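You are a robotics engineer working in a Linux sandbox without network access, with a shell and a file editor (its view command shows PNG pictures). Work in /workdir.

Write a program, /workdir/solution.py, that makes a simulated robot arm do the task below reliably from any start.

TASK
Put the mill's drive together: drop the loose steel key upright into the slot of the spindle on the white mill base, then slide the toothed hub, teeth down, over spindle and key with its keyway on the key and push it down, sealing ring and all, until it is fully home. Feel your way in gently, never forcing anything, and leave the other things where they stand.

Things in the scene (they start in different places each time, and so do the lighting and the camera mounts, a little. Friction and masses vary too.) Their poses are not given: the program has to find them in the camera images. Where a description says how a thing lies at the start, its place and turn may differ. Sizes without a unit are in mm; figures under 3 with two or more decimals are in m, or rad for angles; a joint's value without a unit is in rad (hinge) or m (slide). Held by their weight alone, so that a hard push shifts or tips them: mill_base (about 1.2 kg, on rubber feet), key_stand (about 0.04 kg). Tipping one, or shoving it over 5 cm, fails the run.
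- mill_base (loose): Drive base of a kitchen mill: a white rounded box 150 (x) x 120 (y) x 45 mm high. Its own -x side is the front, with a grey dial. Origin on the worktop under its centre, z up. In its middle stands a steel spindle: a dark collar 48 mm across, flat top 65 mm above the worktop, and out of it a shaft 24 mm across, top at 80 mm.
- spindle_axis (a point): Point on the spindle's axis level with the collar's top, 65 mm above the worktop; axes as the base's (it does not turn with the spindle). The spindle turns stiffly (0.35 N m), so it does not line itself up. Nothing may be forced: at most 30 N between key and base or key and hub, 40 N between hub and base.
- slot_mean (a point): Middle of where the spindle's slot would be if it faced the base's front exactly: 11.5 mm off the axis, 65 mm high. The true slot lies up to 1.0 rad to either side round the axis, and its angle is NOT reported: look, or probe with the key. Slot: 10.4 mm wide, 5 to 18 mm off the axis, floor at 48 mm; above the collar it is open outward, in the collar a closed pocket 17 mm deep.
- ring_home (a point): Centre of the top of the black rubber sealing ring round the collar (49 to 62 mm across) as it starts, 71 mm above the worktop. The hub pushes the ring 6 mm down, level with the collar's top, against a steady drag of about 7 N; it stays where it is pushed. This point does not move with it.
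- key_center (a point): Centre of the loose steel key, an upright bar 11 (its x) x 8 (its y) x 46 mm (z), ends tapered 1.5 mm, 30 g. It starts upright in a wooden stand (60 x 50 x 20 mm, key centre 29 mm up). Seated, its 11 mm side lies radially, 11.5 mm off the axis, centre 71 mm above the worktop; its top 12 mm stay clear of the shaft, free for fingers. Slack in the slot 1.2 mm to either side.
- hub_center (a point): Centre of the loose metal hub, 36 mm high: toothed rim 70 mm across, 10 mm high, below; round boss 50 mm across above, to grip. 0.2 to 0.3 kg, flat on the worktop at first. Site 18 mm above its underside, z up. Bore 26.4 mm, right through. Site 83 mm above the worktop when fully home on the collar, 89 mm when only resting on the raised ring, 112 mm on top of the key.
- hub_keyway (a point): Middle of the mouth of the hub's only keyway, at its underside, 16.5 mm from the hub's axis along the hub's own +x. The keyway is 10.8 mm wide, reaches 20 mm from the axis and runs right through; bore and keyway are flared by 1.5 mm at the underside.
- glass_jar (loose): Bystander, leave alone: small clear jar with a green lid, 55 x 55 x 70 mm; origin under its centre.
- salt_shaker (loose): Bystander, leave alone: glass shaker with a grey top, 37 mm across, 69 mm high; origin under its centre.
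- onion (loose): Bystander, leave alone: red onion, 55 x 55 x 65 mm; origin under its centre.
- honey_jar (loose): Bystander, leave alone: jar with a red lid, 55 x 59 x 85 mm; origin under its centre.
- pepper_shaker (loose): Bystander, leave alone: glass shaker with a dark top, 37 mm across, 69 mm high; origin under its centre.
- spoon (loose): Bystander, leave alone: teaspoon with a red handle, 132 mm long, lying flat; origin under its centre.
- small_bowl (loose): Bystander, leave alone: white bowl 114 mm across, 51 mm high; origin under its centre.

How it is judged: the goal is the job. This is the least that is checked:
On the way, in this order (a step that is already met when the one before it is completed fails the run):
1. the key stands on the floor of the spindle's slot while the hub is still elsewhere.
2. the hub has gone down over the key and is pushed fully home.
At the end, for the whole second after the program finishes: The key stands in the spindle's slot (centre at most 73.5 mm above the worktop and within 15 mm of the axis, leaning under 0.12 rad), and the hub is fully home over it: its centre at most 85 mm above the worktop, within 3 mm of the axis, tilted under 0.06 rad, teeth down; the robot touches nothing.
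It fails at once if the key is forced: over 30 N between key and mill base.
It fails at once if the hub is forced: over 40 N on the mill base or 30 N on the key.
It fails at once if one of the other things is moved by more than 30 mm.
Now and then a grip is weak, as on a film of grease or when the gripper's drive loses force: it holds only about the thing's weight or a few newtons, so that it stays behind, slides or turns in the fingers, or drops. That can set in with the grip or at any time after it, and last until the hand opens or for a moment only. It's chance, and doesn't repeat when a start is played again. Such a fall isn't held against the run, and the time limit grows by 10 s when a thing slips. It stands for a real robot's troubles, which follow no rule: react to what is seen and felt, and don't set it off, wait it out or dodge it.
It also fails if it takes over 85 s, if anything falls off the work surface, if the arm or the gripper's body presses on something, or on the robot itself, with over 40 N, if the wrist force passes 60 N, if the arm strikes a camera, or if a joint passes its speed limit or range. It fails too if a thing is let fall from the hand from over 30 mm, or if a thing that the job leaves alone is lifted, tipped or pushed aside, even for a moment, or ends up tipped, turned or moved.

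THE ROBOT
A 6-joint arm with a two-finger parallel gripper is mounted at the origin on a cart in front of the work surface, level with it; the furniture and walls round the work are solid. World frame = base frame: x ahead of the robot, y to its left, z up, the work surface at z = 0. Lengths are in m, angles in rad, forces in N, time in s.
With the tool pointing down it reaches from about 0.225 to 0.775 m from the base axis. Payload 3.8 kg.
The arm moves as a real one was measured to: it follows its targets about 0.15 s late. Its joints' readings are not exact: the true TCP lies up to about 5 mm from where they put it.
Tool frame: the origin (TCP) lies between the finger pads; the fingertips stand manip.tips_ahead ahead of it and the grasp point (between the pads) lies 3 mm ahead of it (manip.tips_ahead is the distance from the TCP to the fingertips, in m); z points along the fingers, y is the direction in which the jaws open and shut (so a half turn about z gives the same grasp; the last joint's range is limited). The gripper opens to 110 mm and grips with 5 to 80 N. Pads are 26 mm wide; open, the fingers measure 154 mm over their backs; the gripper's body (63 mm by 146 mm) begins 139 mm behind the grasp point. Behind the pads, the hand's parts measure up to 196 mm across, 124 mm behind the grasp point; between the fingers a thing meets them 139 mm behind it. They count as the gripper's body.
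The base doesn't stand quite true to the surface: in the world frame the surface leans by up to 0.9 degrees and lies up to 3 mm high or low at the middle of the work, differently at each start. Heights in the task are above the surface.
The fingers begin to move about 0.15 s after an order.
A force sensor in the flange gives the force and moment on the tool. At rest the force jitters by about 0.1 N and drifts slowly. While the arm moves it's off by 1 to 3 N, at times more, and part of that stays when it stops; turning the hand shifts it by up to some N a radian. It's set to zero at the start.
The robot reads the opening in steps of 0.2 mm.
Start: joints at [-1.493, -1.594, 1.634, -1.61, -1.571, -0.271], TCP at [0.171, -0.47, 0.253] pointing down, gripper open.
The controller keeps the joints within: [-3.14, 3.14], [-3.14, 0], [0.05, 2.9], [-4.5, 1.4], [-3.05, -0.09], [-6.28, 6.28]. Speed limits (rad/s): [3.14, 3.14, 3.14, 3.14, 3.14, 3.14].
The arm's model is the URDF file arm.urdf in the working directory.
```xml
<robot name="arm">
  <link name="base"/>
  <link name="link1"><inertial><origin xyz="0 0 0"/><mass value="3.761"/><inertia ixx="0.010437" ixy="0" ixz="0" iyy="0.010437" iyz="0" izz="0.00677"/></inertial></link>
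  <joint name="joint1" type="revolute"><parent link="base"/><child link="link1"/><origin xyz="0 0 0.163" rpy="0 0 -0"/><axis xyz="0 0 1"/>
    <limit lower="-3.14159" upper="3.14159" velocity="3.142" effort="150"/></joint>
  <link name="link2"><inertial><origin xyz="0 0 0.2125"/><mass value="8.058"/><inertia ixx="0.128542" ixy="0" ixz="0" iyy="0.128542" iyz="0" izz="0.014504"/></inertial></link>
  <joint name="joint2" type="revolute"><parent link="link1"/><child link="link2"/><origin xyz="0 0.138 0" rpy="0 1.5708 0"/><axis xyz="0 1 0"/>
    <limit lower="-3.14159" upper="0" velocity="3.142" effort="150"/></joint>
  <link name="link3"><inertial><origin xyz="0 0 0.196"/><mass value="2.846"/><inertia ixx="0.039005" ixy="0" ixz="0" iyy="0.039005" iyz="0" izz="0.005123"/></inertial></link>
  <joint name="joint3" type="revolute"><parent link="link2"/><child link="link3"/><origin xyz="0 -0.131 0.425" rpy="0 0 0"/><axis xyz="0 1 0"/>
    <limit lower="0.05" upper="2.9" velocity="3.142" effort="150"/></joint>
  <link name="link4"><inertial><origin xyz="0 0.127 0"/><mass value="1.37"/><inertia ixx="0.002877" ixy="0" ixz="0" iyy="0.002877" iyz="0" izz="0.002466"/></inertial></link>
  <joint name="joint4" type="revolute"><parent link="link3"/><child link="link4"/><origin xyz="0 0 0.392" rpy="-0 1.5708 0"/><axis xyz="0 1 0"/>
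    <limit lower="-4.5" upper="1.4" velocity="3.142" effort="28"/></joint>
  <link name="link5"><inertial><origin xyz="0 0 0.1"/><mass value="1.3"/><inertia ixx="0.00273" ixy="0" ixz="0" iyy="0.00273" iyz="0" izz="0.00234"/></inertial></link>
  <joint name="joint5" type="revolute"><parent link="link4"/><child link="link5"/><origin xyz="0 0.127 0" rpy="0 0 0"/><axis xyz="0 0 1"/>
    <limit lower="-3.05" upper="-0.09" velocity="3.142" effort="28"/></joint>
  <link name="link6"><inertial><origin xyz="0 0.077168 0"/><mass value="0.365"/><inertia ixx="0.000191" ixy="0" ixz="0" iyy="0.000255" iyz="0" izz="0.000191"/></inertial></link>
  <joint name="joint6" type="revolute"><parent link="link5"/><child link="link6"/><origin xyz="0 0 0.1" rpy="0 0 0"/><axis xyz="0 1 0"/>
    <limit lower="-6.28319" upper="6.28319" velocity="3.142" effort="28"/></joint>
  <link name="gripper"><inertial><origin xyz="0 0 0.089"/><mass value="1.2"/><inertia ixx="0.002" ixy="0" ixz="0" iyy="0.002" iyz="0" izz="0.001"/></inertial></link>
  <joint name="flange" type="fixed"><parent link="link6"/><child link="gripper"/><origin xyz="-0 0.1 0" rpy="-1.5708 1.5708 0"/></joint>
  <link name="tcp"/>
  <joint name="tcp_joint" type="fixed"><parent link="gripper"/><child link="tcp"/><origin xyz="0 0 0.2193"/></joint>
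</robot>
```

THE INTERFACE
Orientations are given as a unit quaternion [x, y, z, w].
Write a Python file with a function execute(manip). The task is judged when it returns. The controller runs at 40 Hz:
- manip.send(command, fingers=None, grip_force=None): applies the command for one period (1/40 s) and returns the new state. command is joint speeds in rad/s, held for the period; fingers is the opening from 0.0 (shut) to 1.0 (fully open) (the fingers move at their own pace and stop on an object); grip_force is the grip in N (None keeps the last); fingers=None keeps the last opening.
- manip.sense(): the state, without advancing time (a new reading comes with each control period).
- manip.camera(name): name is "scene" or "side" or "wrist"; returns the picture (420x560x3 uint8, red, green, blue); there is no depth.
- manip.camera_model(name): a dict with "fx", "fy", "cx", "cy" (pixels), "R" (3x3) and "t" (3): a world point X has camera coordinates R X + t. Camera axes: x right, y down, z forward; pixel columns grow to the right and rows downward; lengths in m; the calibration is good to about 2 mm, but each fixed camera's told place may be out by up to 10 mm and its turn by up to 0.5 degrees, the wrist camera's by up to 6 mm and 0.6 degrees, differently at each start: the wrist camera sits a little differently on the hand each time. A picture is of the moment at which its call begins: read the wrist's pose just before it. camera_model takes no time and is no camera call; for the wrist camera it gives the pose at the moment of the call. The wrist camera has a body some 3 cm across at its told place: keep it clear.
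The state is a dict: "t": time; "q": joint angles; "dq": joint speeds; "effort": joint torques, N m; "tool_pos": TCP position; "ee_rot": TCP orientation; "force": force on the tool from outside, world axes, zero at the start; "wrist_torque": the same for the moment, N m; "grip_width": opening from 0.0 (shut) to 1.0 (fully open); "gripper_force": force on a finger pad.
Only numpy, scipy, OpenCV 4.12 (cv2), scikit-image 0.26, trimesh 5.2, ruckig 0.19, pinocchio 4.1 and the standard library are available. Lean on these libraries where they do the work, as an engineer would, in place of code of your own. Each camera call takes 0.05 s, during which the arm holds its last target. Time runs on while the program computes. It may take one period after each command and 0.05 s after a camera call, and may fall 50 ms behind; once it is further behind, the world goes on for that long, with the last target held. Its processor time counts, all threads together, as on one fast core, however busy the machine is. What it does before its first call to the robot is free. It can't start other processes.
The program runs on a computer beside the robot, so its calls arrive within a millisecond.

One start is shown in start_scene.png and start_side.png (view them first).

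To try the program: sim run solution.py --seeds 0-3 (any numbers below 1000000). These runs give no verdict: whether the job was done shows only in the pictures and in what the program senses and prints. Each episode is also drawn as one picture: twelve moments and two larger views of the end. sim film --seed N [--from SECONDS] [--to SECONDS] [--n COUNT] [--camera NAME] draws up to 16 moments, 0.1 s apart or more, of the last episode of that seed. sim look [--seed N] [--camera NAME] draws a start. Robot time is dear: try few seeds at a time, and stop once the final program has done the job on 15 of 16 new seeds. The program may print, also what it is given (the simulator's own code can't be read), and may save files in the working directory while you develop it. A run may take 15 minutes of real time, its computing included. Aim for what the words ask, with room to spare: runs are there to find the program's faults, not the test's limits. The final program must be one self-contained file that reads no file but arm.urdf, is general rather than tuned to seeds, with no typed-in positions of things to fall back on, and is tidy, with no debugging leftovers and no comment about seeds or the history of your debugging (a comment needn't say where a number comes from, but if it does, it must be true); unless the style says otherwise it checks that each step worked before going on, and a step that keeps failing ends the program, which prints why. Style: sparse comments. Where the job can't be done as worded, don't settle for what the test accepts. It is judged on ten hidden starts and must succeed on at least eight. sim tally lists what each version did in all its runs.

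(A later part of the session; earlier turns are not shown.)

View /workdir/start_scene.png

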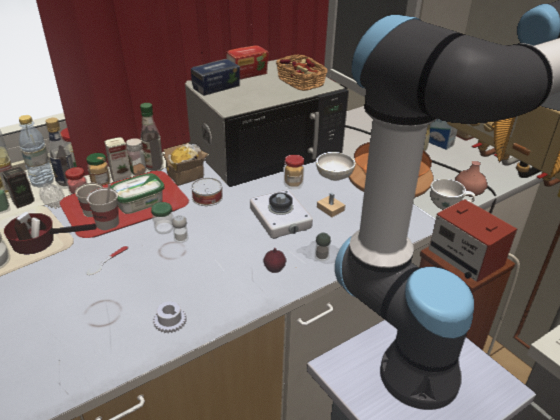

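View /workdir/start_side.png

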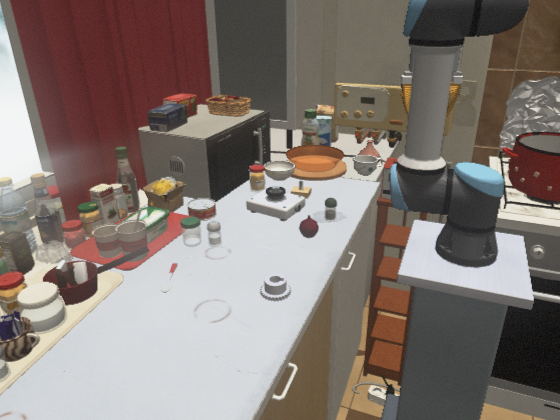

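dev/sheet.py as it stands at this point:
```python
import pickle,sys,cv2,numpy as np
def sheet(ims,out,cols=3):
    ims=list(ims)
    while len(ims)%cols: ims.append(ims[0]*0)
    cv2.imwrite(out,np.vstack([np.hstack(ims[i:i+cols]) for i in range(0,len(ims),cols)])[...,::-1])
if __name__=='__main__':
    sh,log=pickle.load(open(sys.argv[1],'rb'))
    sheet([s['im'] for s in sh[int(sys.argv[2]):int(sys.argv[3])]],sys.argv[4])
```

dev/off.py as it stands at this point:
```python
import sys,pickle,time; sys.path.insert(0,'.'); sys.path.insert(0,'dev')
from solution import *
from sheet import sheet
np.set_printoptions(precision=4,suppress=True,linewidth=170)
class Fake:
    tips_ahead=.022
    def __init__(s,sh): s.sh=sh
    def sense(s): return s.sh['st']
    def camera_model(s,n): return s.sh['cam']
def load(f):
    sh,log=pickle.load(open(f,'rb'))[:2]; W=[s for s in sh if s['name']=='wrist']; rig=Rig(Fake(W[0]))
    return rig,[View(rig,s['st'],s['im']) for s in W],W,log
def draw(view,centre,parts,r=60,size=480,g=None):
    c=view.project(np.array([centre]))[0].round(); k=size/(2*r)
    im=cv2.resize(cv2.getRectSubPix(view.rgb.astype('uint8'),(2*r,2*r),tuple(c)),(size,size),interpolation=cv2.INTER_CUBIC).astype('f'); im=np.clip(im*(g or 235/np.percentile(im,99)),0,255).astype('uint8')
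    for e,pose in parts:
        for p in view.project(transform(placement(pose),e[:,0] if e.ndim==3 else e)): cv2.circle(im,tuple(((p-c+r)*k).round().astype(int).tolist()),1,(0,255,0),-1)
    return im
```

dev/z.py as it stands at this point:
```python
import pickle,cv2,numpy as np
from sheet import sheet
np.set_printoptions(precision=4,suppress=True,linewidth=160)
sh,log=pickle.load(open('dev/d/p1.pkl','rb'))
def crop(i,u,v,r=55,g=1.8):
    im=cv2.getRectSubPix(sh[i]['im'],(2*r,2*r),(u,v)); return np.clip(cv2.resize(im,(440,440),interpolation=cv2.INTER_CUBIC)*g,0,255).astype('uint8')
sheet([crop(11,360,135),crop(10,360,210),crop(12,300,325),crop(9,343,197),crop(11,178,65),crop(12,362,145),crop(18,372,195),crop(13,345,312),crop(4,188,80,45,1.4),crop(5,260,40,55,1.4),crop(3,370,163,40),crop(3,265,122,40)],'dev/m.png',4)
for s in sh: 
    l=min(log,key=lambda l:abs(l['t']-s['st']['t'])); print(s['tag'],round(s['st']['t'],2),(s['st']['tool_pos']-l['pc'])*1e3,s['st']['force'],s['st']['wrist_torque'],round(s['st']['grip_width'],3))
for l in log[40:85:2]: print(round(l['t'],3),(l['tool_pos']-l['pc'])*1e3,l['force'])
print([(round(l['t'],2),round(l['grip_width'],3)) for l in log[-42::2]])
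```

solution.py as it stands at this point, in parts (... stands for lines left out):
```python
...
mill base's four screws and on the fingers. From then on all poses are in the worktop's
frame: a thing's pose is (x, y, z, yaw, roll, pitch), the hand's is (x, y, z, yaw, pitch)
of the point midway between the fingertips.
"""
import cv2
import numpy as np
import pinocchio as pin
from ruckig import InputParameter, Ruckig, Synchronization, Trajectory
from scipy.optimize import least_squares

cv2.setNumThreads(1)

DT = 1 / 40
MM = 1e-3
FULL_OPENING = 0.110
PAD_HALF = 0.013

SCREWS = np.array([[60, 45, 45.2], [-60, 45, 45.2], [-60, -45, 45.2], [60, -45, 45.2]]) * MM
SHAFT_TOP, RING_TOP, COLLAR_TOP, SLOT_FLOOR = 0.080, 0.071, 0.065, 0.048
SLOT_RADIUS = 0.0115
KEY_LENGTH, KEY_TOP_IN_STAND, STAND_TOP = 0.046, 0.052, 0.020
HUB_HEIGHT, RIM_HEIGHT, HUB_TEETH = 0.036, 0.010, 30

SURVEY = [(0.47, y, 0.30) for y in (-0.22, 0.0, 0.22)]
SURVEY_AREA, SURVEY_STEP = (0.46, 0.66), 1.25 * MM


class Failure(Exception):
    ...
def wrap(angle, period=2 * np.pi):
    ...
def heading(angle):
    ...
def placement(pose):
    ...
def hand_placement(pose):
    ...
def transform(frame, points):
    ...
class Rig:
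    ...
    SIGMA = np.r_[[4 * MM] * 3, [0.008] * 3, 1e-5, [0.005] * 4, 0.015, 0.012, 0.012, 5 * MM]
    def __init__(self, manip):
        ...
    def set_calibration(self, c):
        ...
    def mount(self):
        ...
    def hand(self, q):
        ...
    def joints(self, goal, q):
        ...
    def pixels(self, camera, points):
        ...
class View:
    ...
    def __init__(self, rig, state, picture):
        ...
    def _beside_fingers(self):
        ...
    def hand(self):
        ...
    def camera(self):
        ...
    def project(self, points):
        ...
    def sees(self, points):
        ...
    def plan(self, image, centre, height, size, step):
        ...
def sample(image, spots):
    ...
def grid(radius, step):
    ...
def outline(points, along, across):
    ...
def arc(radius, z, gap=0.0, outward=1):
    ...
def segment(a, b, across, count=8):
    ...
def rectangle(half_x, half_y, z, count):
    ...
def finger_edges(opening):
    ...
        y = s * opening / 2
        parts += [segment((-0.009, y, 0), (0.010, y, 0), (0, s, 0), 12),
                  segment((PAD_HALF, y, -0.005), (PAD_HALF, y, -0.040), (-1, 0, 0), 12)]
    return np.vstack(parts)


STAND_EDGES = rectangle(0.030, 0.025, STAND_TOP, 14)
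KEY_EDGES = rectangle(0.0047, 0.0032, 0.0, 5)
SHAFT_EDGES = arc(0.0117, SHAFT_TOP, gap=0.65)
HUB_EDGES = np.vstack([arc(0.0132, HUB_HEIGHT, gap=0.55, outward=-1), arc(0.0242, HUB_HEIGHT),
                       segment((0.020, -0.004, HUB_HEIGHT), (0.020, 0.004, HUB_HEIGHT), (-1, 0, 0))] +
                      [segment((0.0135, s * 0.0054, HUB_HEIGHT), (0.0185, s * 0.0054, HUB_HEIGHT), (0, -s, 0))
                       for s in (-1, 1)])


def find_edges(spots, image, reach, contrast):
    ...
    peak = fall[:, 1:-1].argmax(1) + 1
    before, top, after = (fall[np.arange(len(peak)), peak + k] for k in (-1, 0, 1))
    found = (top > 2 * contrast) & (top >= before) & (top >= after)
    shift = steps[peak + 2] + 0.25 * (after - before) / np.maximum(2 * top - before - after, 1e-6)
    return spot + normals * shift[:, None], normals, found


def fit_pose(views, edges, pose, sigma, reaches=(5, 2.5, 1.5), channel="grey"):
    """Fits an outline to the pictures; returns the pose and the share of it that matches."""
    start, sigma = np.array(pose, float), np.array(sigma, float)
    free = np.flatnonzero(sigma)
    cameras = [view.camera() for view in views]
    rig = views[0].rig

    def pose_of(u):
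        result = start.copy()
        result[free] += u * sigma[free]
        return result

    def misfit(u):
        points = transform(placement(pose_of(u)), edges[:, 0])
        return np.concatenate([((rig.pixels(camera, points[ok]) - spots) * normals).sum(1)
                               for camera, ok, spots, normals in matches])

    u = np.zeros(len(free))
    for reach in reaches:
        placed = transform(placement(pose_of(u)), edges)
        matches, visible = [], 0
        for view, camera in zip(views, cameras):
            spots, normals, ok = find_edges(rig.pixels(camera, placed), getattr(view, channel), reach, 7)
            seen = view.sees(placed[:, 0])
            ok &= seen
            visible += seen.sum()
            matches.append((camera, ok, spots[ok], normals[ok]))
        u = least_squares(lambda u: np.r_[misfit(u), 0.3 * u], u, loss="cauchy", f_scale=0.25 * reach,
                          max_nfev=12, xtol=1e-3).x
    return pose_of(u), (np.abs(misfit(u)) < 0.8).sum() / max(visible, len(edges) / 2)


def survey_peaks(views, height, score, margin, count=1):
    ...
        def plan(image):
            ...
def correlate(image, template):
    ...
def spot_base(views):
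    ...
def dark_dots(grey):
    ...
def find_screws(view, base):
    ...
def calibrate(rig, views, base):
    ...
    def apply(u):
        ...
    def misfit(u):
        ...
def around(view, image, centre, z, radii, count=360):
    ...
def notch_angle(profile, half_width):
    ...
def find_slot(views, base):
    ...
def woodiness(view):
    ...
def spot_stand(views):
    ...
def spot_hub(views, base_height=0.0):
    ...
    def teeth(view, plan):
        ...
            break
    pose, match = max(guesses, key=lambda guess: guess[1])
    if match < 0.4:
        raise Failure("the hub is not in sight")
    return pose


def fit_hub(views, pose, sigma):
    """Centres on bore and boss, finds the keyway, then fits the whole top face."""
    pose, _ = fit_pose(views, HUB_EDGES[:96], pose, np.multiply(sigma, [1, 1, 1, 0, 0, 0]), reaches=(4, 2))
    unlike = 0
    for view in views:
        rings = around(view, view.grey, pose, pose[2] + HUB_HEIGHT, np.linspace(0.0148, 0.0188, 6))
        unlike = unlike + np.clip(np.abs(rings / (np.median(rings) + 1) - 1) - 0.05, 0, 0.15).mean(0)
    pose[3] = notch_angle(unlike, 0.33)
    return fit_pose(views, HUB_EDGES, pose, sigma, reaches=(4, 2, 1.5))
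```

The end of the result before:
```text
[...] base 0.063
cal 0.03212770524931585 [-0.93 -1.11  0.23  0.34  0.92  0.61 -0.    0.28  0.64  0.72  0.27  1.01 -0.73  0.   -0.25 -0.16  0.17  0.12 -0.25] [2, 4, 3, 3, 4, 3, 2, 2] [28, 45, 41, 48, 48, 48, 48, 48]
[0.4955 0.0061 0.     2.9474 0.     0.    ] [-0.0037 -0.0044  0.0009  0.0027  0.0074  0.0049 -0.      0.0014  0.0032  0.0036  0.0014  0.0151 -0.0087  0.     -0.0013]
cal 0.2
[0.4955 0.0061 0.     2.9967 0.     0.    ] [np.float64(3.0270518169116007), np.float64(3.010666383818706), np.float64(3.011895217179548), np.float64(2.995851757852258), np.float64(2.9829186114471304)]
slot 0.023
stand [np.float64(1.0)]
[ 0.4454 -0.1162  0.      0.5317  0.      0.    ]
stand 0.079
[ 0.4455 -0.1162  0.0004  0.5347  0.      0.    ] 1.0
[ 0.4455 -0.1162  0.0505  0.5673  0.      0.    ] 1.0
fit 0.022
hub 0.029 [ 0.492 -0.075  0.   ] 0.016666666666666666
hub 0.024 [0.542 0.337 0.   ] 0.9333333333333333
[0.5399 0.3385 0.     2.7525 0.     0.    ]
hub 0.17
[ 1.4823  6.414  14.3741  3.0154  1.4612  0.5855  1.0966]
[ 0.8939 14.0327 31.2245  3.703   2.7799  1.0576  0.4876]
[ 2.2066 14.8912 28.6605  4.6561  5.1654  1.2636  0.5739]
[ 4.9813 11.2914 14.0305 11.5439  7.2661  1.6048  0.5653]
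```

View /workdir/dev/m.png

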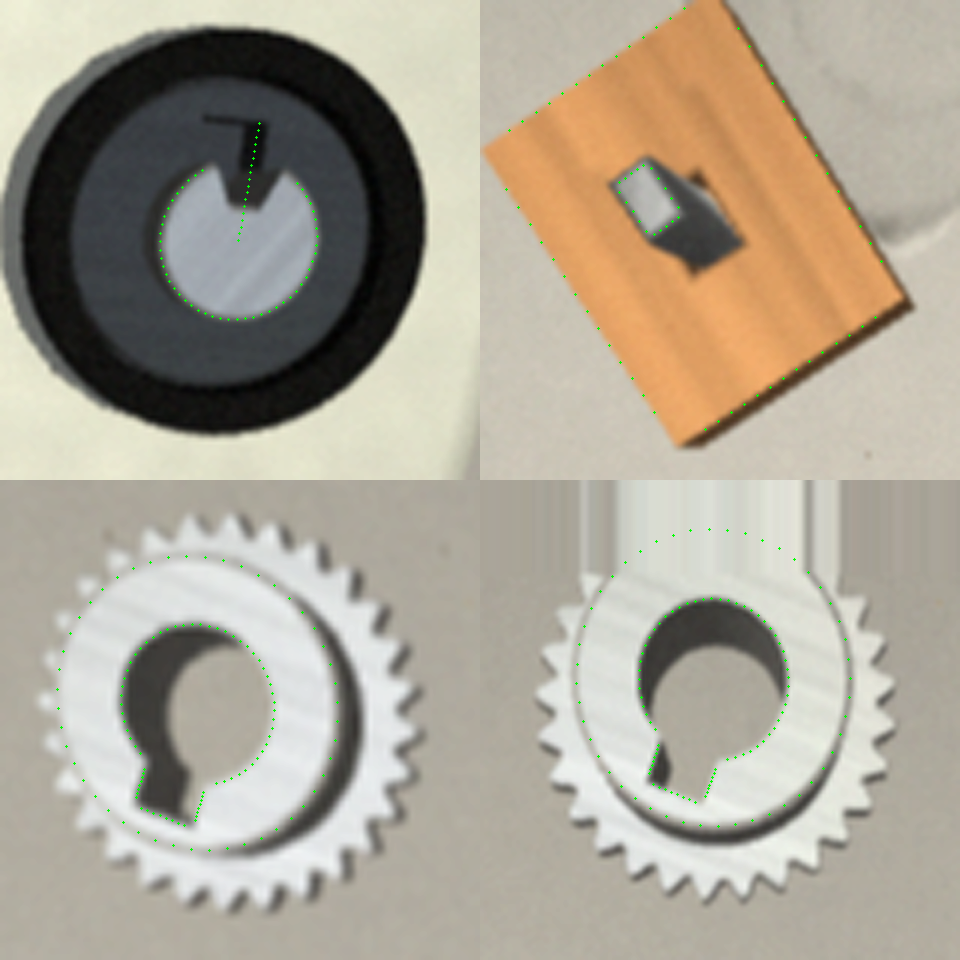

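```bash
cd /workdir; sed -i 's/0.036, 0.010, 30/0.036, 0.010, 28/; s/rectangle(0.0047, 0.0032, 0.0, 5)/rectangle(0.0043, 0.0028, 0.0, 5)/' solution.py; cp solution.py dev/vision_v1.py; cat >> solution.py <<'E'


class Robot:
    """Straight-line motion, the gripper, the wrist camera and force-guarded descent."""

    def __init__(self, manip):
        self.manip = manip
        self.rig = Rig(manip)
        self.planner = Ruckig(5)
        self.state = manip.sense()
        self.q = np.array(self.state["q"])
        hand = self.rig.hand(self.q)
        self.pose = np.r_[hand.translation, np.arctan2(hand.rotation[1, 0], hand.rotation[0, 0]), 0.0]
        self.fingers, self.grip_force = 1.0, 20.0
        self.zero = np.zeros(3)

    def step(self):
        speeds = (self.rig.joints(hand_placement(self.pose), self.q) - self.q) / DT
        speeds /= max(1.0, np.abs(speeds).max() / 2.7)
        self.q = self.q + speeds * DT
        self.state = self.manip.send(speeds, self.fingers, self.grip_force)

    def wait(self, seconds):
        for _ in range(round(seconds / DT)):
            self.step()

    def move(self, position, yaw=None, pitch=0.0, speed=0.45):
        plan = InputParameter(5)
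        plan.current_position = self.pose
        plan.target_position = np.r_[position, self.pose[3] if yaw is None else yaw, pitch]
        plan.max_velocity = [speed] * 3 + [2.0, 1.0]
        plan.max_acceleration = [3 * speed] * 3 + [6.0, 3.0]
        plan.max_jerk = [30 * speed] * 3 + [50.0, 25.0]
        plan.synchronization = Synchronization.Phase
        path = Trajectory(5)
        self.planner.calculate(plan, path)
        for t in np.arange(DT, path.duration + DT, DT):
            self.pose = np.array(path.at_time(min(t, path.duration))[0])
            self.step()

    def rise(self, z, speed=0.3):
        self.move(np.r_[self.pose[:2], z], pitch=self.pose[4], speed=speed)

    def position(self):
        return self.rig.hand(np.array(self.state["q"])).translation

    def opening(self):
        return self.state["grip_width"] * FULL_OPENING

    def set_opening(self, width):
        self.fingers = width / FULL_OPENING

    def grip(self, force):
        self.fingers, self.grip_force = 0.0, force
        self.wait(0.3)
        for _ in range(10):
            before = self.opening()
            self.wait(0.1)
            if abs(self.opening() - before) < 0.3 * MM:
                break

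    def look(self, settle=0.25):
        self.wait(settle)
        state = self.manip.sense()
        return View(self.rig, state, self.manip.camera("wrist"))

    def tare(self):
        self.wait(0.15)
        readings = []
        for _ in range(6):
            self.step()
            readings.append(self.state["force"])
        self.zero = np.mean(readings, axis=0)

    def force(self):
        return self.state["force"] - self.zero

    def lower(self, z, speed, limit):
        """Descends to z; True if it got there, False if it met the limit force first."""
        while self.pose[2] > z:
            self.pose[2] = max(z, self.pose[2] - speed * DT)
            self.step()
            if self.force()[2] > limit or np.linalg.norm(self.force()[:2]) > 12:
                self.pose[2] = self.position()[2]
                return False
        return True


TRAVEL = 0.115
KEY_GRIP, HUB_GRIP = 0.011, 0.023


def nearest(yaw, to, period):
    return to + wrap(yaw - to, period)


def execute(manip):
    robot = Robot(manip)
    rig = robot.rig
    survey = []
    for spot in SURVEY:
        robot.move(spot, np.pi)
        survey.append(robot.look(0.15))
    base = spot_base(survey)
    robot.set_opening(0.03)
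    close = []
    for yaw, z in ((np.pi, 0.13), (np.pi / 2, 0.17), (0, 0.12)):
        robot.move(base[:3] + 0.06 * heading(yaw) + [0, 0, z], yaw)
        close.append(robot.look())
    base = calibrate(rig, survey + close, base)
    spindle = find_slot(close, base)
    print("spindle", spindle, [find_slot([v], base)[3].round(3) for v in close])
    stand, hub = spot_stand(survey), spot_hub(survey)
    print(stand, hub, robot.state["t"])

    yaw = nearest(stand[3], 0.3, np.pi)
    robot.set_opening(0.045)
    views = []
    robot.rise(0.13)
    for back in (0.07, 0):
        robot.move(stand[:3] + back * heading(yaw) + [0, 0, TRAVEL], yaw)
        views.append(robot.look())
    stand, m = fit_pose(views, STAND_EDGES, stand, (.005, .005, .002, .1, 0, 0), channel="warmth")
    key, m2 = fit_pose(views, KEY_EDGES, stand + [0, 0, KEY_TOP_IN_STAND, 0, 0, 0], (.002, .002, 0, 0, 0, 0), reaches=(2.5, 1.5))
    print("stand", stand, m, "key", key, m2)
    robot.set_opening(0.025)
    robot.move(key[:3] + [0, 0, 0.008], nearest(stand[3], yaw, np.pi), speed=0.25)
    robot.tare()
    robot.lower(key[2] - KEY_GRIP, 0.04, 6)
    robot.look()
    robot.grip(15)
    robot.look(0)
    print("grip", robot.opening(), robot.force(), robot.state["gripper_force"], robot.state["t"])
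    robot.rise(robot.pose[2] + 0.02, 0.08)
    robot.rise(TRAVEL + 0.035)
    robot.look()
    slot = spindle[:3] + SLOT_RADIUS * heading(spindle[3])
    hang = KEY_LENGTH - KEY_GRIP
    robot.move(slot + [0, 0, TRAVEL + 0.035], nearest(spindle[3], robot.pose[3], np.pi), speed=0.35)
    robot.rise(SHAFT_TOP + hang + 0.003)
    robot.look()
    robot.tare()
    print("key down", robot.state["t"])
    r = robot.lower(SLOT_FLOOR + hang - 0.002, 0.010, 3)
    print(r, robot.position()[2] - hang, robot.force(), robot.state["t"])
    robot.look()
    robot.set_opening(0.025)
    robot.wait(0.4)
    robot.look(0)
    robot.set_opening(0.05)
    robot.rise(0.125)
    robot.look()
    robot.move(spindle[:3] + 0.07 * heading(robot.pose[3]) + [0, 0, 0.125])
    robot.look()

    yaw = nearest(hub[3], robot.pose[3], np.pi)
    robot.set_opening(0.08)
    views = []
    for back in (0.07, 0):
        robot.move(hub[:3] + back * heading(yaw) + [0, 0, TRAVEL], yaw)
        views.append(robot.look())
    hub, m = fit_hub(views, hub, (.005, .005, .002, .3, 0, 0))
    print("hub", hub, m)
    robot.set_opening(0.066)
    robot.move(hub[:3] + [0, 0, HUB_HEIGHT + 0.006], speed=0.25)
    robot.tare()
    robot.lower(hub[2] + HUB_HEIGHT - HUB_GRIP, 0.04, 6)
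    robot.wait(0.15)
    robot.grip(40)
    robot.look(0)
    print("grip", robot.opening(), robot.force(), robot.state["gripper_force"], robot.state["t"])
    hang = HUB_HEIGHT - HUB_GRIP
    robot.rise(TRAVEL + hang, 0.25)
    view = robot.look()
    held, m = fit_hub([view], hub + [0, 0, TRAVEL - hub[2], 0, 0, 0], (.003, .003, .0005, .3, 0, 0))
    print("held", held, m, robot.force(), view.hand().translation)
    yaw = robot.pose[3] + wrap(spindle[3] - held[3])
    robot.move(spindle[:3] + [0, 0, TRAVEL + hang], yaw, speed=0.35)
    robot.rise(0.097 + hang)
    robot.look()
    robot.tare()
    print("hub down", robot.state["t"])
    r = robot.lower(0.073 + hang, 0.010, 5)
    print(r, robot.position()[2] - hang, robot.force(), robot.state["t"])
    if r:
        r = robot.lower(0.062 + hang, 0.005, 16)
    print(r, robot.position()[2] - hang, robot.force(), robot.state["t"])
    robot.look()
    robot.set_opening(0.075)
    robot.wait(0.4)
    robot.rise(0.13)
    robot.look()
    robot.move(spindle[:3] + 0.07 * heading(robot.pose[3]) + [0, 0, 0.13])
    robot.look()
E
cat > dev/wrap.py <<'E'

import pickle as _pk, traceback as _tb
np.set_printoptions(precision=4, suppress=True, linewidth=170)
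_execute = execute
class _Rec:
    def __init__(s, m): s.m=m; s.tips_ahead=m.tips_ahead; s.shots=[]; s.log=[]
    def sense(s): return s.m.sense()
    def camera_model(s,n): return s.m.camera_model(n)
    def camera(s,n):
        st=s.m.sense(); c=s.m.camera_model(n); im=s.m.camera(n); s.shots.append(dict(name=n,st=st,cam=c,im=im)); return im
    def send(s,v,f=None,g=None):
        st=s.m.send(v,f,g); s.log.append(dict(st,v=np.array(v),f=f)); return st
_cal=[]; _calibrate=calibrate
def calibrate(rig,*a):
    r=_calibrate(rig,*a); _cal.append((rig.calibration.copy(),r)); return r
def execute(m):
    r=_Rec(m); tag='%03d'%(int(m.camera_model('scene')['cx']*1e4)%1000)
    try: _execute(r)
    except Exception: print(_tb.format_exc())
    print('tag',tag,'end',m.sense()['t'])
    with open(f'dev/d/r{tag}.pkl','wb') as f: _pk.dump((r.shots,r.log,_cal),f)
E
cat > dev/go.sh <<'E'
cd /workdir; cat solution.py dev/wrap.py > dev/run.py; sim run dev/run.py --seeds $1
E
bash dev/go.sh 0-1
```

```text
seed 0: ran (30.78 s, 0.13 s of it while the program computed)
  peaks (forces smoothed over 0.04 s; joint_speed as a share of its limit): {'wrist_N': 6.96, 'joint_speed': 0.69}
  printed:
    cal 0.027027924676389148 [-0.97 -1.02  0.36  0.55  0.98  0.49  0.    0.48  0.13  1.11  0.18  1.13 -0.55  0.03 -0.25 -0.63  0.21  0.19 -0.27] [4, 4, 4, 4, 4, 3] [37, 48, 36, 48, 48, 48]
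    spindle [0.4959 0.0057 0.     3.0239 0.     0.    ] [np.float64(3.032), np.float64(3.012), np.float64(3.027)]
    stand [np.float64(1.0)]
    hub 0.045 [0.541 0.34  0.   ] 0.95
    [ 0.4458 -0.1166  0.      0.5328  0.      0.    ] [0.5405 0.3383 0.     2.7543 0.     0.    ] 7.825
    stand [ 0.4457 -0.1168  0.0001  0.5324  0.      0.    ] 1.0 key [ 0.4454 -0.1169  0.0521  0.5324  0.      0.    ] 0.875
    grip 0.005524886877828055 [0.1669 0.1532 0.1402] 15.0000006146729 12.4083
    key down 16.1083
    False 0.04844500282325542 [-0.6797  0.0802  6.6012] 19.7083
    hub [ 0.5405  0.3385 -0.0007  2.7696  0.      0.    ] 0.9333333333333333
    grip 0.0468510407239819 [-0.4288 -0.2004  0.8203] 40.0625734215111 26.8333
    held [0.5409 0.3382 0.115  2.7683 0.     0.    ] 0.8543689320388349 [-0.1661  0.1477 -2.3301] [0.5404 0.3385 0.1276]
    Traceback (most recent call last):
      File "/workdir/dev/run.py", line 638, in execute
        try: _execute(r)
             ~~~~~~~~^^^
      File "/workdir/dev/run.py", line 605, in execute
        robot.rise(0.097 + hang)
        ~~~~~~~~~~^^^^^^^^^^^^^^
      File "/workdir/dev/run.py", line 468, in rise
        self.move(np.r_[self.pose[:2], z], pitch=self.pose[4], speed=speed)
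        ~~~~~~~~~^^^^^^^^^^^^^^^^^^^^^^^^^^^^^^^^^^^^^^^^^^^^^^^^^^^^^^^^^^
      File "/workdir/dev/run.py", line 462, in move
        self.planner.calculate(plan, path)
        ~~~~~~~~~~~~~~~~~~~~~~^^^^^^^^^^^^
    ruckig.RuckigError: 
    [ruckig] error in step 1, dof: 2 input: 
    inp.synchronization = Synchronization.Phase
    inp.current_position = [0.4958661828574424, 0.005714593452013372, 0.128, -0.1317003831534072, 0]
    inp.current_velocity = [0, 0, 0, 0, 0]
    inp.current_acceleration = [0, 0, 0, 0, 0]
    inp.target_position = [0.4958661828574424, 0.005714593452013372, 0.11, -0.1317003831534072, 0]
    inp.target_velocity = [0, 0, 0, 0, 0]
    inp.target_acceleration = [0, 0, 0, 0, 0]
    inp.max_velocity = [0.3, 0.3, 0.3, 2, 1]
    inp.max_acceleration = [0.8999999999999999, 0.8999999999999999, 0.8999999999999999, 6, 3]
    inp.max_jerk = [9, 9, 9, 50, 25]
    inp.max_position = [inf, inf, inf, inf, inf]
    inp.min_position = [-inf, -inf, -inf, -inf, -inf]
    
    
    tag 884 end 29.4833
seed 1: ran (30.72 s, 0.19 s of it while the program computed)
  peaks (forces smoothed over 0.04 s; joint_speed as a share of its limit): {'wrist_N': 10.17, 'joint_speed': 0.69}
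  printed:
    cal 0.0323916275614593 [ 0.75 -0.71  0.23  0.67  0.18  0.4   0.    0.5   0.06  1.09  0.16  1.09  0.29 -0.93  0.24 -0.68 -0.08 -0.48 -0.45] [4, 4, 4, 3, 4, 3] [40, 48, 44, 41, 48, 48]
    spindle [ 0.5417 -0.061   0.      3.1267  0.      0.    ] [np.float64(3.128), np.float64(3.108), np.float64(3.143)]
    stand [np.float64(1.0)]
    hub 0.035 [0.555 0.15  0.   ] 0.7916666666666666
    [ 0.5039 -0.2423  0.      0.0885  0.      0.    ] [0.5561 0.1519 0.     2.8885 0.     0.    ] 7.95
    stand [ 0.5037 -0.2426 -0.0002  0.0889  0.      0.    ] 1.0 key [ 0.5034 -0.2426  0.0518  0.0889  0.      0.    ] 1.0
    grip 0.005524886877828055 [-0.3509  0.1823  0.2731] 14.999991555232555 12.7167
    key down 16.5917
    False 0.048431067093603855 [-0.2713  0.3733  5.1367] 20.1917
    hub [ 0.5561  0.1525 -0.0023  2.9489  0.      0.    ] 0.7083333333333334
    grip 0.0468510407239819 [-0.342  -0.1541  9.1932] 42.089930329420895 27.0917
    held [0.5535 0.1533 0.1206 3.1513 0.     0.    ] 0.5544554455445545 [ 0.2284 -0.2975 -2.524 ] [0.556  0.1524 0.1277]
    Traceback (most recent call last):
      File "/workdir/dev/run.py", line 638, in execute
        try: _execute(r)
             ~~~~~~~~^^^
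      File "/workdir/dev/run.py", line 605, in execute
        robot.rise(0.097 + hang)
        ~~~~~~~~~~^^^^^^^^^^^^^^
      File "/workdir/dev/run.py", line 468, in rise
        self.move(np.r_[self.pose[:2], z], pitch=self.pose[4], speed=speed)
        ~~~~~~~~~^^^^^^^^^^^^^^^^^^^^^^^^^^^^^^^^^^^^^^^^^^^^^^^^^^^^^^^^^^
      File "/workdir/dev/run.py", line 462, in move
        self.planner.calculate(plan, path)
        ~~~~~~~~~~~~~~~~~~~~~~^^^^^^^^^^^^
    ruckig.RuckigError: 
    [ruckig] error in step 1, dof: 2 input: 
    inp.synchronization = Synchronization.Phase
    inp.current_position = [0.5416960723655363, -0.06102167629252536, 0.128, -0.2777302958261404, 0]
    inp.current_velocity = [0, 0, 0, 0, 0]
    inp.current_acceleration = [0, 0, 0, 0, 0]
    inp.target_position = [0.5416960723655363, -0.06102167629252536, 0.11, -0.2777302958261404, 0]
    inp.target_velocity = [0, 0, 0, 0, 0]
    inp.target_acceleration = [0, 0, 0, 0, 0]
    inp.max_velocity = [0.3, 0.3, 0.3, 2, 1]
    inp.max_acceleration = [0.8999999999999999, 0.8999999999999999, 0.8999999999999999, 6, 3]
    inp.max_jerk = [9, 9, 9, 50, 25]
    inp.max_position = [inf, inf, inf, inf, inf]
    inp.min_position = [-inf, -inf, -inf, -inf, -inf]
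    
    
    tag 884 end 29.4167
seed 0 drawn, picture: /workdir/pics/film_4_0.png
seed 1 drawn, picture: /workdir/pics/film_4_1.png
2 run
```

```bash
cd /workdir; sed -i "s/tag='%03d'%(int(m.camera_model('scene')\['cx'\]\*1e4)%1000)/tag='%04d'%(int(abs(m.camera_model('scene')['t'][0])*1e7)%10000)/" dev/wrap.py; python3 dev/sheet.py dev/d/r884.pkl 6 18 dev/m.png; cat > dev/t2.py <<'E'
from off import *
rig,V,W,log=load('dev/d/r884.pkl'); cal=pickle.load(open('dev/d/r884.pkl','rb'))[2]; rig.set_calibration(cal[0][0]); print(len(V))
ims=[]
for i in range(8,len(V)):
    ims.append(draw(V[i],V[i].hand().translation-[0,0,.01],[],55,400))
sheet(ims,'dev/m2.png',4)
for l in log:
    if 19.7<l['t']<20.9 or 26.3<l['t']<27.2: print(round(l['t'],3),rig.hand(l['q']).translation[2].round(5),l['force'],round(l['grip_width']*110,2),round(l['gripper_force'],1))
E
python3 dev/t2.py
```

View /workdir/dev/m2.png

```text
20
19.717 0.08808 [-7.3331  2.3618  0.1883] 5.52 15.0
19.742 0.08785 [-7.2231  2.0158  0.1516] 5.52 15.0
19.767 0.0876 [-7.0125  2.0689 -0.2938] 5.52 15.0
19.792 0.08734 [-6.8308  2.085  -0.1975] 5.52 15.0
19.817 0.08708 [-6.9283  2.1804  0.0128] 5.52 15.0
19.842 0.08682 [-6.9857  2.0066  0.0383] 5.52 15.0
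19.867 0.08661 [-6.8432  2.1943 -0.1795] 5.52 15.0
19.892 0.08634 [-6.9669  2.5097 -0.2377] 5.52 15.0
19.917 0.08608 [-6.9347  2.1717  0.1949] 5.52 15.0
19.942 0.08583 [-6.9293  2.2707 -0.1   ] 5.52 15.0
19.967 0.08559 [-6.8131  2.5792  0.083 ] 5.52 15.0
19.992 0.08535 [-7.0206  2.1393 -0.0177] 5.52 15.0
20.017 0.08508 [-7.0131  2.3479 -0.0583] 5.52 15.0
20.042 0.08485 [-7.2864  2.2656  0.1492] 5.52 15.0
20.067 0.08459 [-7.4614  2.1694  0.1909] 5.52 15.0
20.092 0.08435 [-6.9519  2.4429 -0.2944] 5.52 15.0
20.117 0.08407 [-7.1701  2.5983 -0.0338] 5.52 15.0
20.142 0.08385 [-7.1571  2.3867  0.0553] 5.52 15.0
20.167 0.08358 [-7.3059  2.6534  1.2448] 5.52 15.0
20.192 0.08343 [-7.3504  2.6629  5.3443] 5.52 15.0
20.217 0.08333 [-7.4393  2.9251  7.3296] 5.52 15.0
20.242 0.0833 [-7.2695  2.4889  7.4288] 5.52 15.0
20.267 0.08332 [-7.2007  2.7767  6.5373] 5.52 15.0
20.292 0.0834 [-7.3218  2.631   4.851 ] 5.52 15.0
20.317 0.08346 [-7.3614  2.5042  3.6646] 5.52 15.0
20.342 0.08348 [-7.1776  2.5845  2.9686] 5.52 15.0
20.367 0.08351 [-7.098   2.2318  2.3975] 5.52 15.0
20.392 0.08352 [-6.9053  2.3827  2.3205] 5.52 15.0
20.417 0.08352 [-6.8283  2.5662  1.7286] 5.52 15.0
20.442 0.08356 [-6.8857  2.5011  1.6769] 5.52 15.0
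20.517 0.08353 [-7.1326  2.4569  1.3735] 5.52 15.0
20.542 0.08355 [-6.9672  2.4423  1.4776] 5.52 15.0
20.567 0.08357 [-6.9738  2.2433  1.3375] 5.52 15.0
20.592 0.08354 [-6.926   2.2146  1.5307] 5.52 15.0
20.617 0.08354 [-7.0871  2.2357  1.4303] 5.52 15.0
20.642 0.08355 [-6.8546  2.4694  1.2995] 5.52 15.0
20.667 0.08356 [-6.8468  2.4005  0.0322] 8.62 0.0
20.692 0.08352 [-7.0448  2.1689  0.1015] 14.36 0.0
20.717 0.08347 [-7.0001  2.2411  0.01  ] 18.78 0.0
20.742 0.08346 [-7.0006  2.3843  0.2235] 21.22 0.0
20.767 0.08345 [-6.8952  2.2718  0.3744] 22.76 0.0
20.792 0.08345 [-7.0253  2.5589  0.4032] 23.65 0.0
20.817 0.08345 [-7.0203  2.2248  0.1928] 24.31 0.0
20.842 0.08345 [-7.0847  2.2761  0.3109] 24.53 0.0
20.867 0.08343 [-6.9174  2.1245  0.281 ] 24.75 0.0
20.892 0.08344 [-7.1176  2.4222  0.1576] 24.75 0.0
26.317 0.02509 [-6.4455  3.5822  0.3166] 66.08 0.0
26.342 0.02409 [-6.7116  3.7983  0.2252] 66.08 0.0
26.367 0.0231 [-7.2221  3.6445  0.1737] 66.08 0.0
26.392 0.02211 [-7.3266  3.2986  0.0535] 66.08 0.0
26.417 0.0211 [-7.4571  3.174   0.1305] 66.08 0.0
26.442 0.02012 [-7.1425  3.4141  0.1882] 66.08 0.0
26.467 0.01911 [-7.2097  3.8133 -0.1621] 66.08 0.0
26.492 0.01812 [-7.1806  3.5271 -0.1926] 66.08 0.0
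26.517 0.0171 [-6.7137  3.4421  0.2271] 66.08 0.0
26.542 0.01612 [-7.3002  3.3066 -0.0336] 66.08 0.0
26.567 0.01511 [-7.0244  3.6771 -0.0446] 66.08 0.0
26.592 0.01416 [-7.3413  4.0267 -0.3166] 66.08 0.0
26.617 0.01327 [-6.8925  3.603  -0.4225] 66.08 0.0
26.642 0.01253 [-7.0519  3.5048  0.2209] 66.08 0.0
26.667 0.012 [-7.1218  3.4211  0.6967] 66.08 0.3
26.692 0.01161 [-7.5009  3.5871  2.0271] 66.08 0.8
26.717 0.01138 [-7.3872  3.9123  2.6114] 66.08 1.2
26.742 0.01126 [-7.4547  3.5188  3.3819] 66.08 1.6
26.767 0.01116 [-7.7284  3.6079  4.1377] 66.08 1.8
26.792 0.01109 [-7.8023  3.7995  4.3609] 66.08 1.9
26.817 0.01107 [-7.8393  3.5047  4.4447] 66.08 2.1
26.842 0.01104 [-8.1609  3.711   4.6529] 66.08 2.1
26.867 0.01105 [-8.9923  0.2811 11.2928] 62.98 6.4
26.892 0.01132 [-7.9144  4.2898 13.7077] 57.02 6.2
26.917 0.01153 [-6.9052  3.9296  9.989 ] 49.06 5.1
26.942 0.01155 [-7.0683  3.627   9.5631] 46.85 42.1
26.967 0.01154 [-7.2964  3.3563  9.4787] 46.85 42.1
26.992 0.01151 [-7.0189  3.5888  9.4504] 46.85 42.1
27.017 0.01154 [-7.1902  3.4552  9.5102] 46.85 42.1
27.042 0.01151 [-7.1442  3.323   9.5455] 46.85 42.1
27.067 0.01154 [-7.1069  3.1732  9.6396] 46.85 42.1
27.092 0.01153 [-7.2142  3.4216  9.4187] 46.85 42.1
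27.167 0.01154 [-7.1152  3.3891  9.6028] 46.85 42.1
27.192 0.01154 [-7.1395  3.4991  9.6662] 46.85 42.1
Traceback (most recent call last):
  File "/workdir/dev/sheet.py", line 7, in <module>
    sh,log=pickle.load(open(sys.argv[1],'rb'))
    ^^^^^^
ValueError: too many values to unpack (expected 2)
```

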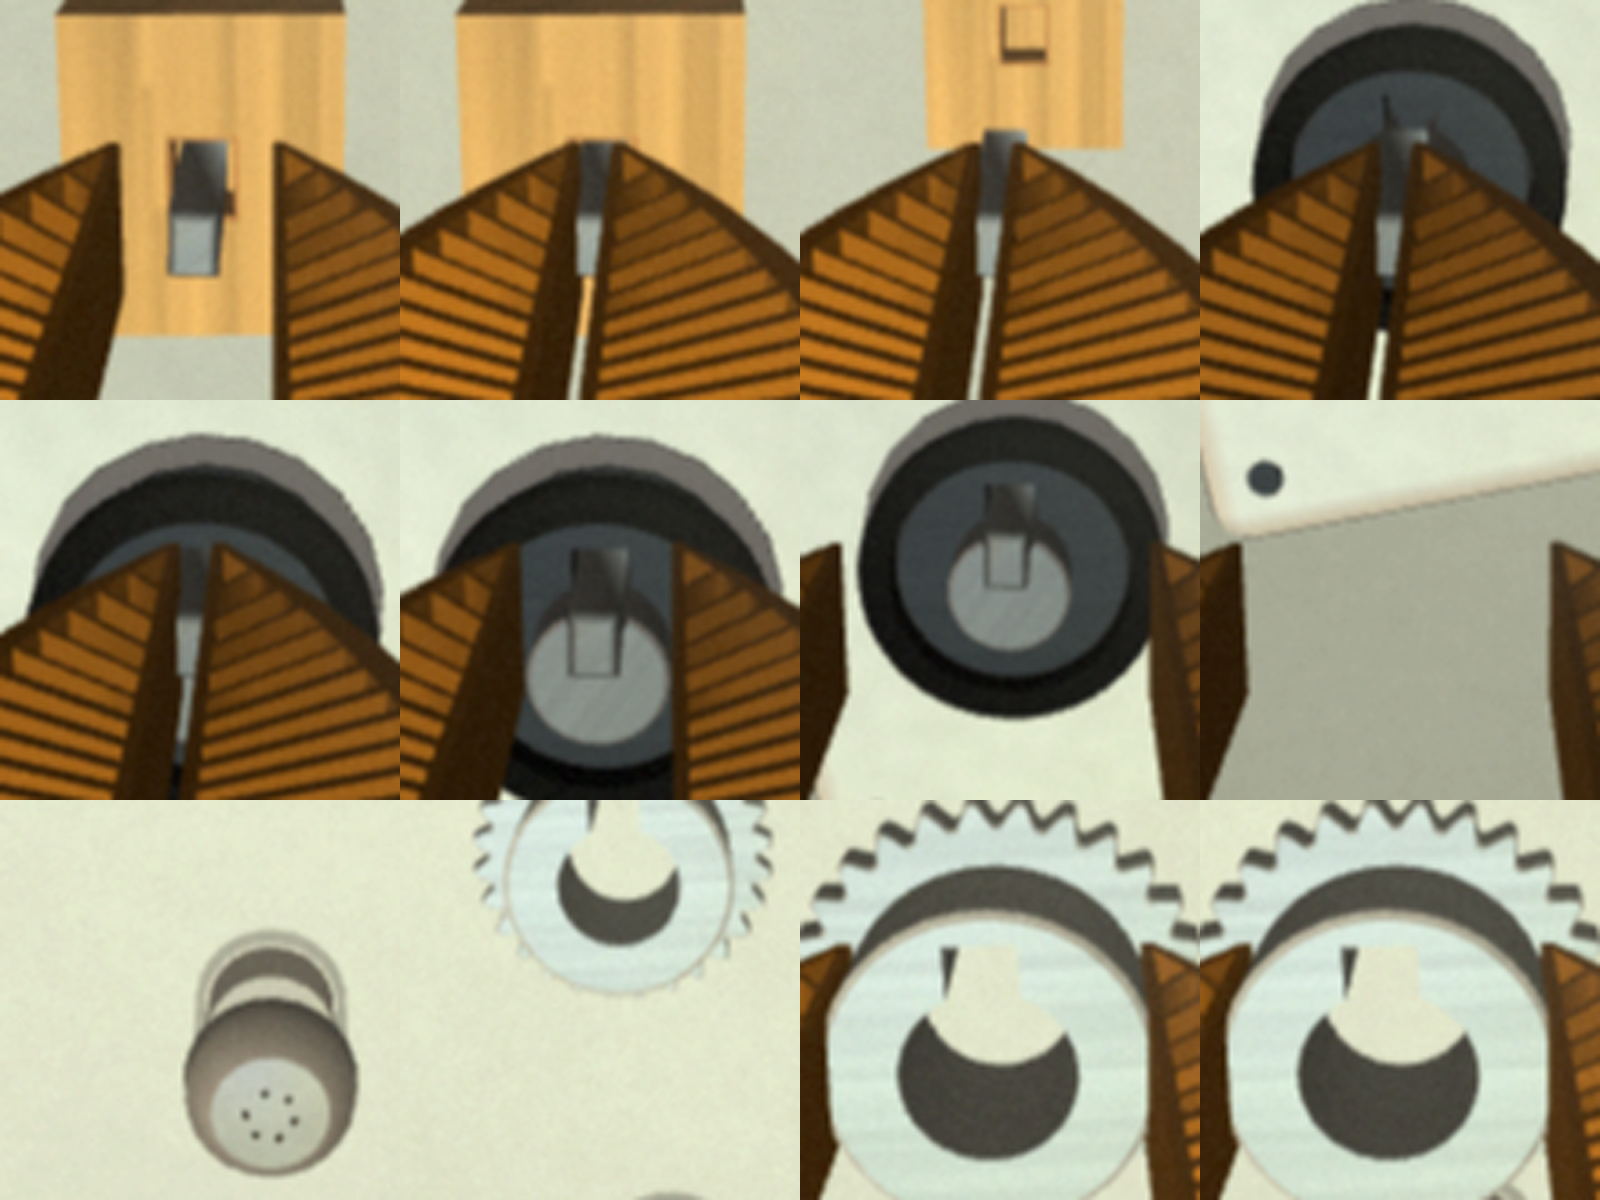

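```bash
cd /workdir; sed -i "s/sh,log=pickle.load(open(sys.argv\[1\],'rb'))/sh=pickle.load(open(sys.argv[1],'rb'))[0]/" dev/sheet.py; cat > dev/t3.py <<'E'
from off import *
sh=pickle.load(open('dev/d/p1.pkl','rb'))[0]
ims=[]
for s in sh[:2]:
    c=s['cam']; im=cv2.resize(s['im'],None,fx=3,fy=3,interpolation=cv2.INTER_CUBIC)
    def P(X): v=np.array(c['R'])@X+c['t']; return tuple(int(3*a) for a in (v[0]/v[2]*c['fx']+c['cx']+.5,v[1]/v[2]*c['fy']+c['cy']+.5))
    for z,col in((0,(0,255,0)),(.25,(255,255,0))):
        for x in (.7,.75,.8): cv2.line(im,P([x,-.5,z]),P([x,.1,z]),col,1)
        for y in (-.5,-.4,-.1,0,.1): cv2.line(im,P([.7,y,z]),P([.8,y,z]),col,1)
    ims.append(im[100:700,380:1180])
sheet(ims,'dev/m.png',2)
E
python3 dev/t3.py
```

View /workdir/dev/m.png

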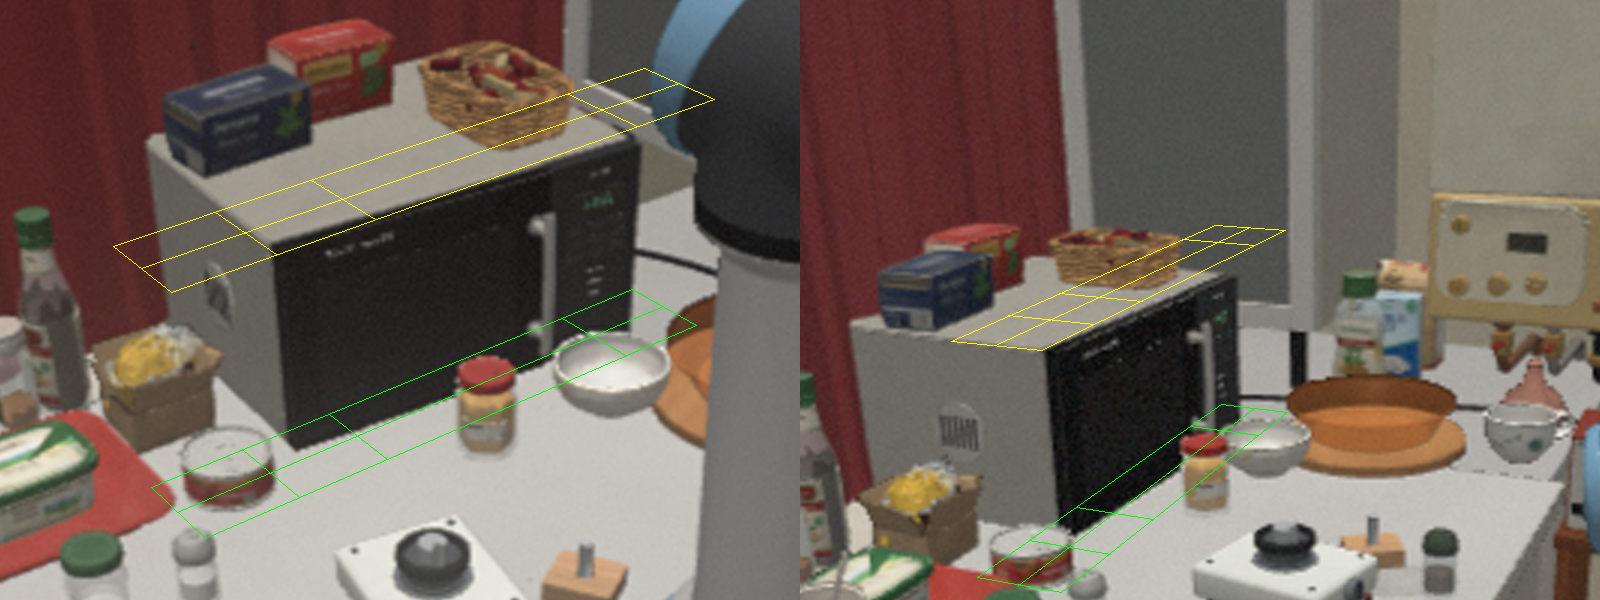

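```bash
cd /workdir; python3 - <<'E'
s=open('solution.py').read()
s=s.replace("from ruckig import InputParameter, Ruckig, Synchronization, Trajectory\n","")
s=s.replace('''reaches=(5, 2.5, 1.5), channel="grey"):
    """Fits an outline to the pictures; returns the pose and the share of it that matches."""''','''reaches=(5, 2.5, 1.5), channel="grey", walls_only=False):
    """Fits an outline to the pictures; returns the pose and the share of it that matches.

    Bare metal can be as bright as the worktop: walls_only keeps to the edges whose dark
    side wall is turned to the camera.
    """''')
s=s.replace('''            seen = view.sees(placed[:, 0])
''','''            seen = view.sees(placed[:, 0])
            if walls_only:
                sight = camera.translation - placed[:, 0]
                seen &= ((placed[:, 2] - placed[:, 0]) * sight).sum(1) > -0.06 * MM * np.linalg.norm(sight, axis=1)
''')
s=s.replace("max(visible, len(edges) / 2)","max(visible, len(edges) / 3)")
s=s.replace("arc(0.0242, HUB_HEIGHT)","arc(0.0248, HUB_HEIGHT - 0.0006)")
a=s.index("def fit_hub"); b=s.index("class Robot")
s=s[:a]+'''def keyway_angle(views, pose):
    """The yaw at which top face, bore wall and see-through explain the pictures best."""
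    radius, angle = grid(0.0225, 0.75 * MM)
    inside = radius < 0.0225
    points = (radius * np.exp(1j * angle))[inside]
    yaws = np.arange(0, 2 * np.pi, 0.06)

    def is_open(p):
        turned = p * np.exp(-1j * yaws)[:, None]
        return (np.abs(p) < 0.0132) | ((np.abs(turned.imag) < 0.0054) & (np.abs(turned.real - 0.01) < 0.01))

    top, mouth, score = pose[2] + HUB_HEIGHT, is_open(points), 0
    for view in views:
        grey, clear = (view.plan(image, pose, top, 0.045, 0.75 * MM)[inside] for image in (view.grey, view.clear))
        eye = view.camera().translation - [pose[0], pose[1], top]
        through = mouth & is_open(points + (points - complex(*eye[:2])) * HUB_HEIGHT / eye[2])
        for part in (~mouth, mouth & ~through, through):
            part = np.float32(part & (clear > 0))
            score = score + (part @ (grey - grey.mean())) ** 2 / (part.sum(1) + 1)
    return yaws[score.argmax()]


def fit_hub(views, pose, sigma):
    """Centres on bore and boss, finds the keyway, then fits the whole top face."""
    pose, _ = fit_pose(views, HUB_EDGES[:96], pose, np.multiply(sigma, [1, 1, 1, 0, 1, 1]), (4, 2), walls_only=True)
    pose[3] = keyway_angle(views, pose)
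    return fit_pose(views, HUB_EDGES, pose, sigma, (3, 1.5), walls_only=True)


'''+s[b:]
open('solution.py','w').write(s)
E
cat > dev/t2.py <<'E'
from off import *
rig,V,W,log=load('dev/d/r884.pkl'); cal=pickle.load(open('dev/d/r884.pkl','rb'))[2]; rig.set_calibration(cal[0][0]); print(len(V))
h=spot_hub(V[:3]); print(h)
for vs in ([1],[2],[16],[17],[18],[16,17],[2,17]):
    t=time.process_time(); print(vs,fit_hub([V[i] for i in vs],h,(.005,.005,.003,.3,0,0)),time.process_time()-t)
p=np.r_[h[:2],.115,h[3],0,0]; print(fit_hub([V[19]],p,(.005,.005,.005,.3,0,0)),V[19].hand().translation,V[18].hand().translation)
E
python3 dev/t2.py
```

```text
20
hub 0.035 [0.555 0.15  0.   ] 0.8939393939393939
[0.5561 0.1526 0.     2.9294 0.     0.    ]
[1] (array([0.5561, 0.1525, 0.0002, 2.9296, 0.    , 0.    ]), np.float64(0.8939393939393939)) 0.030268978000000057
[2] (array([ 0.5565,  0.1509, -0.0114,  2.9315,  0.    ,  0.    ]), np.float64(0.8051948051948052)) 0.03158072600000006
[16] (array([ 0.5564,  0.1519, -0.0076,  2.932 ,  0.    ,  0.    ]), np.float64(0.6703296703296703)) 0.03356286999999991
[17] (array([0.5559, 0.1526, 0.0008, 2.9505, 0.    , 0.    ]), np.float64(0.8108108108108109)) 0.033412691999999966
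[18] (array([0.5557, 0.1528, 0.0016, 2.7607, 0.    , 0.    ]), np.float64(0.75)) 0.03236846199999999
[16, 17] (array([0.5558, 0.1527, 0.0009, 2.9461, 0.    , 0.    ]), np.float64(0.7055214723926381)) 0.04886154300000012
[2, 17] (array([ 0.5561,  0.1524, -0.0003,  2.9452,  0.    ,  0.    ]), np.float64(0.7302631578947368)) 0.043964869999999934
(array([0.5549, 0.1527, 0.1176, 2.9395, 0.    , 0.    ]), np.float64(0.875)) [0.556  0.1524 0.1277] [0.5569 0.1525 0.0115]
```

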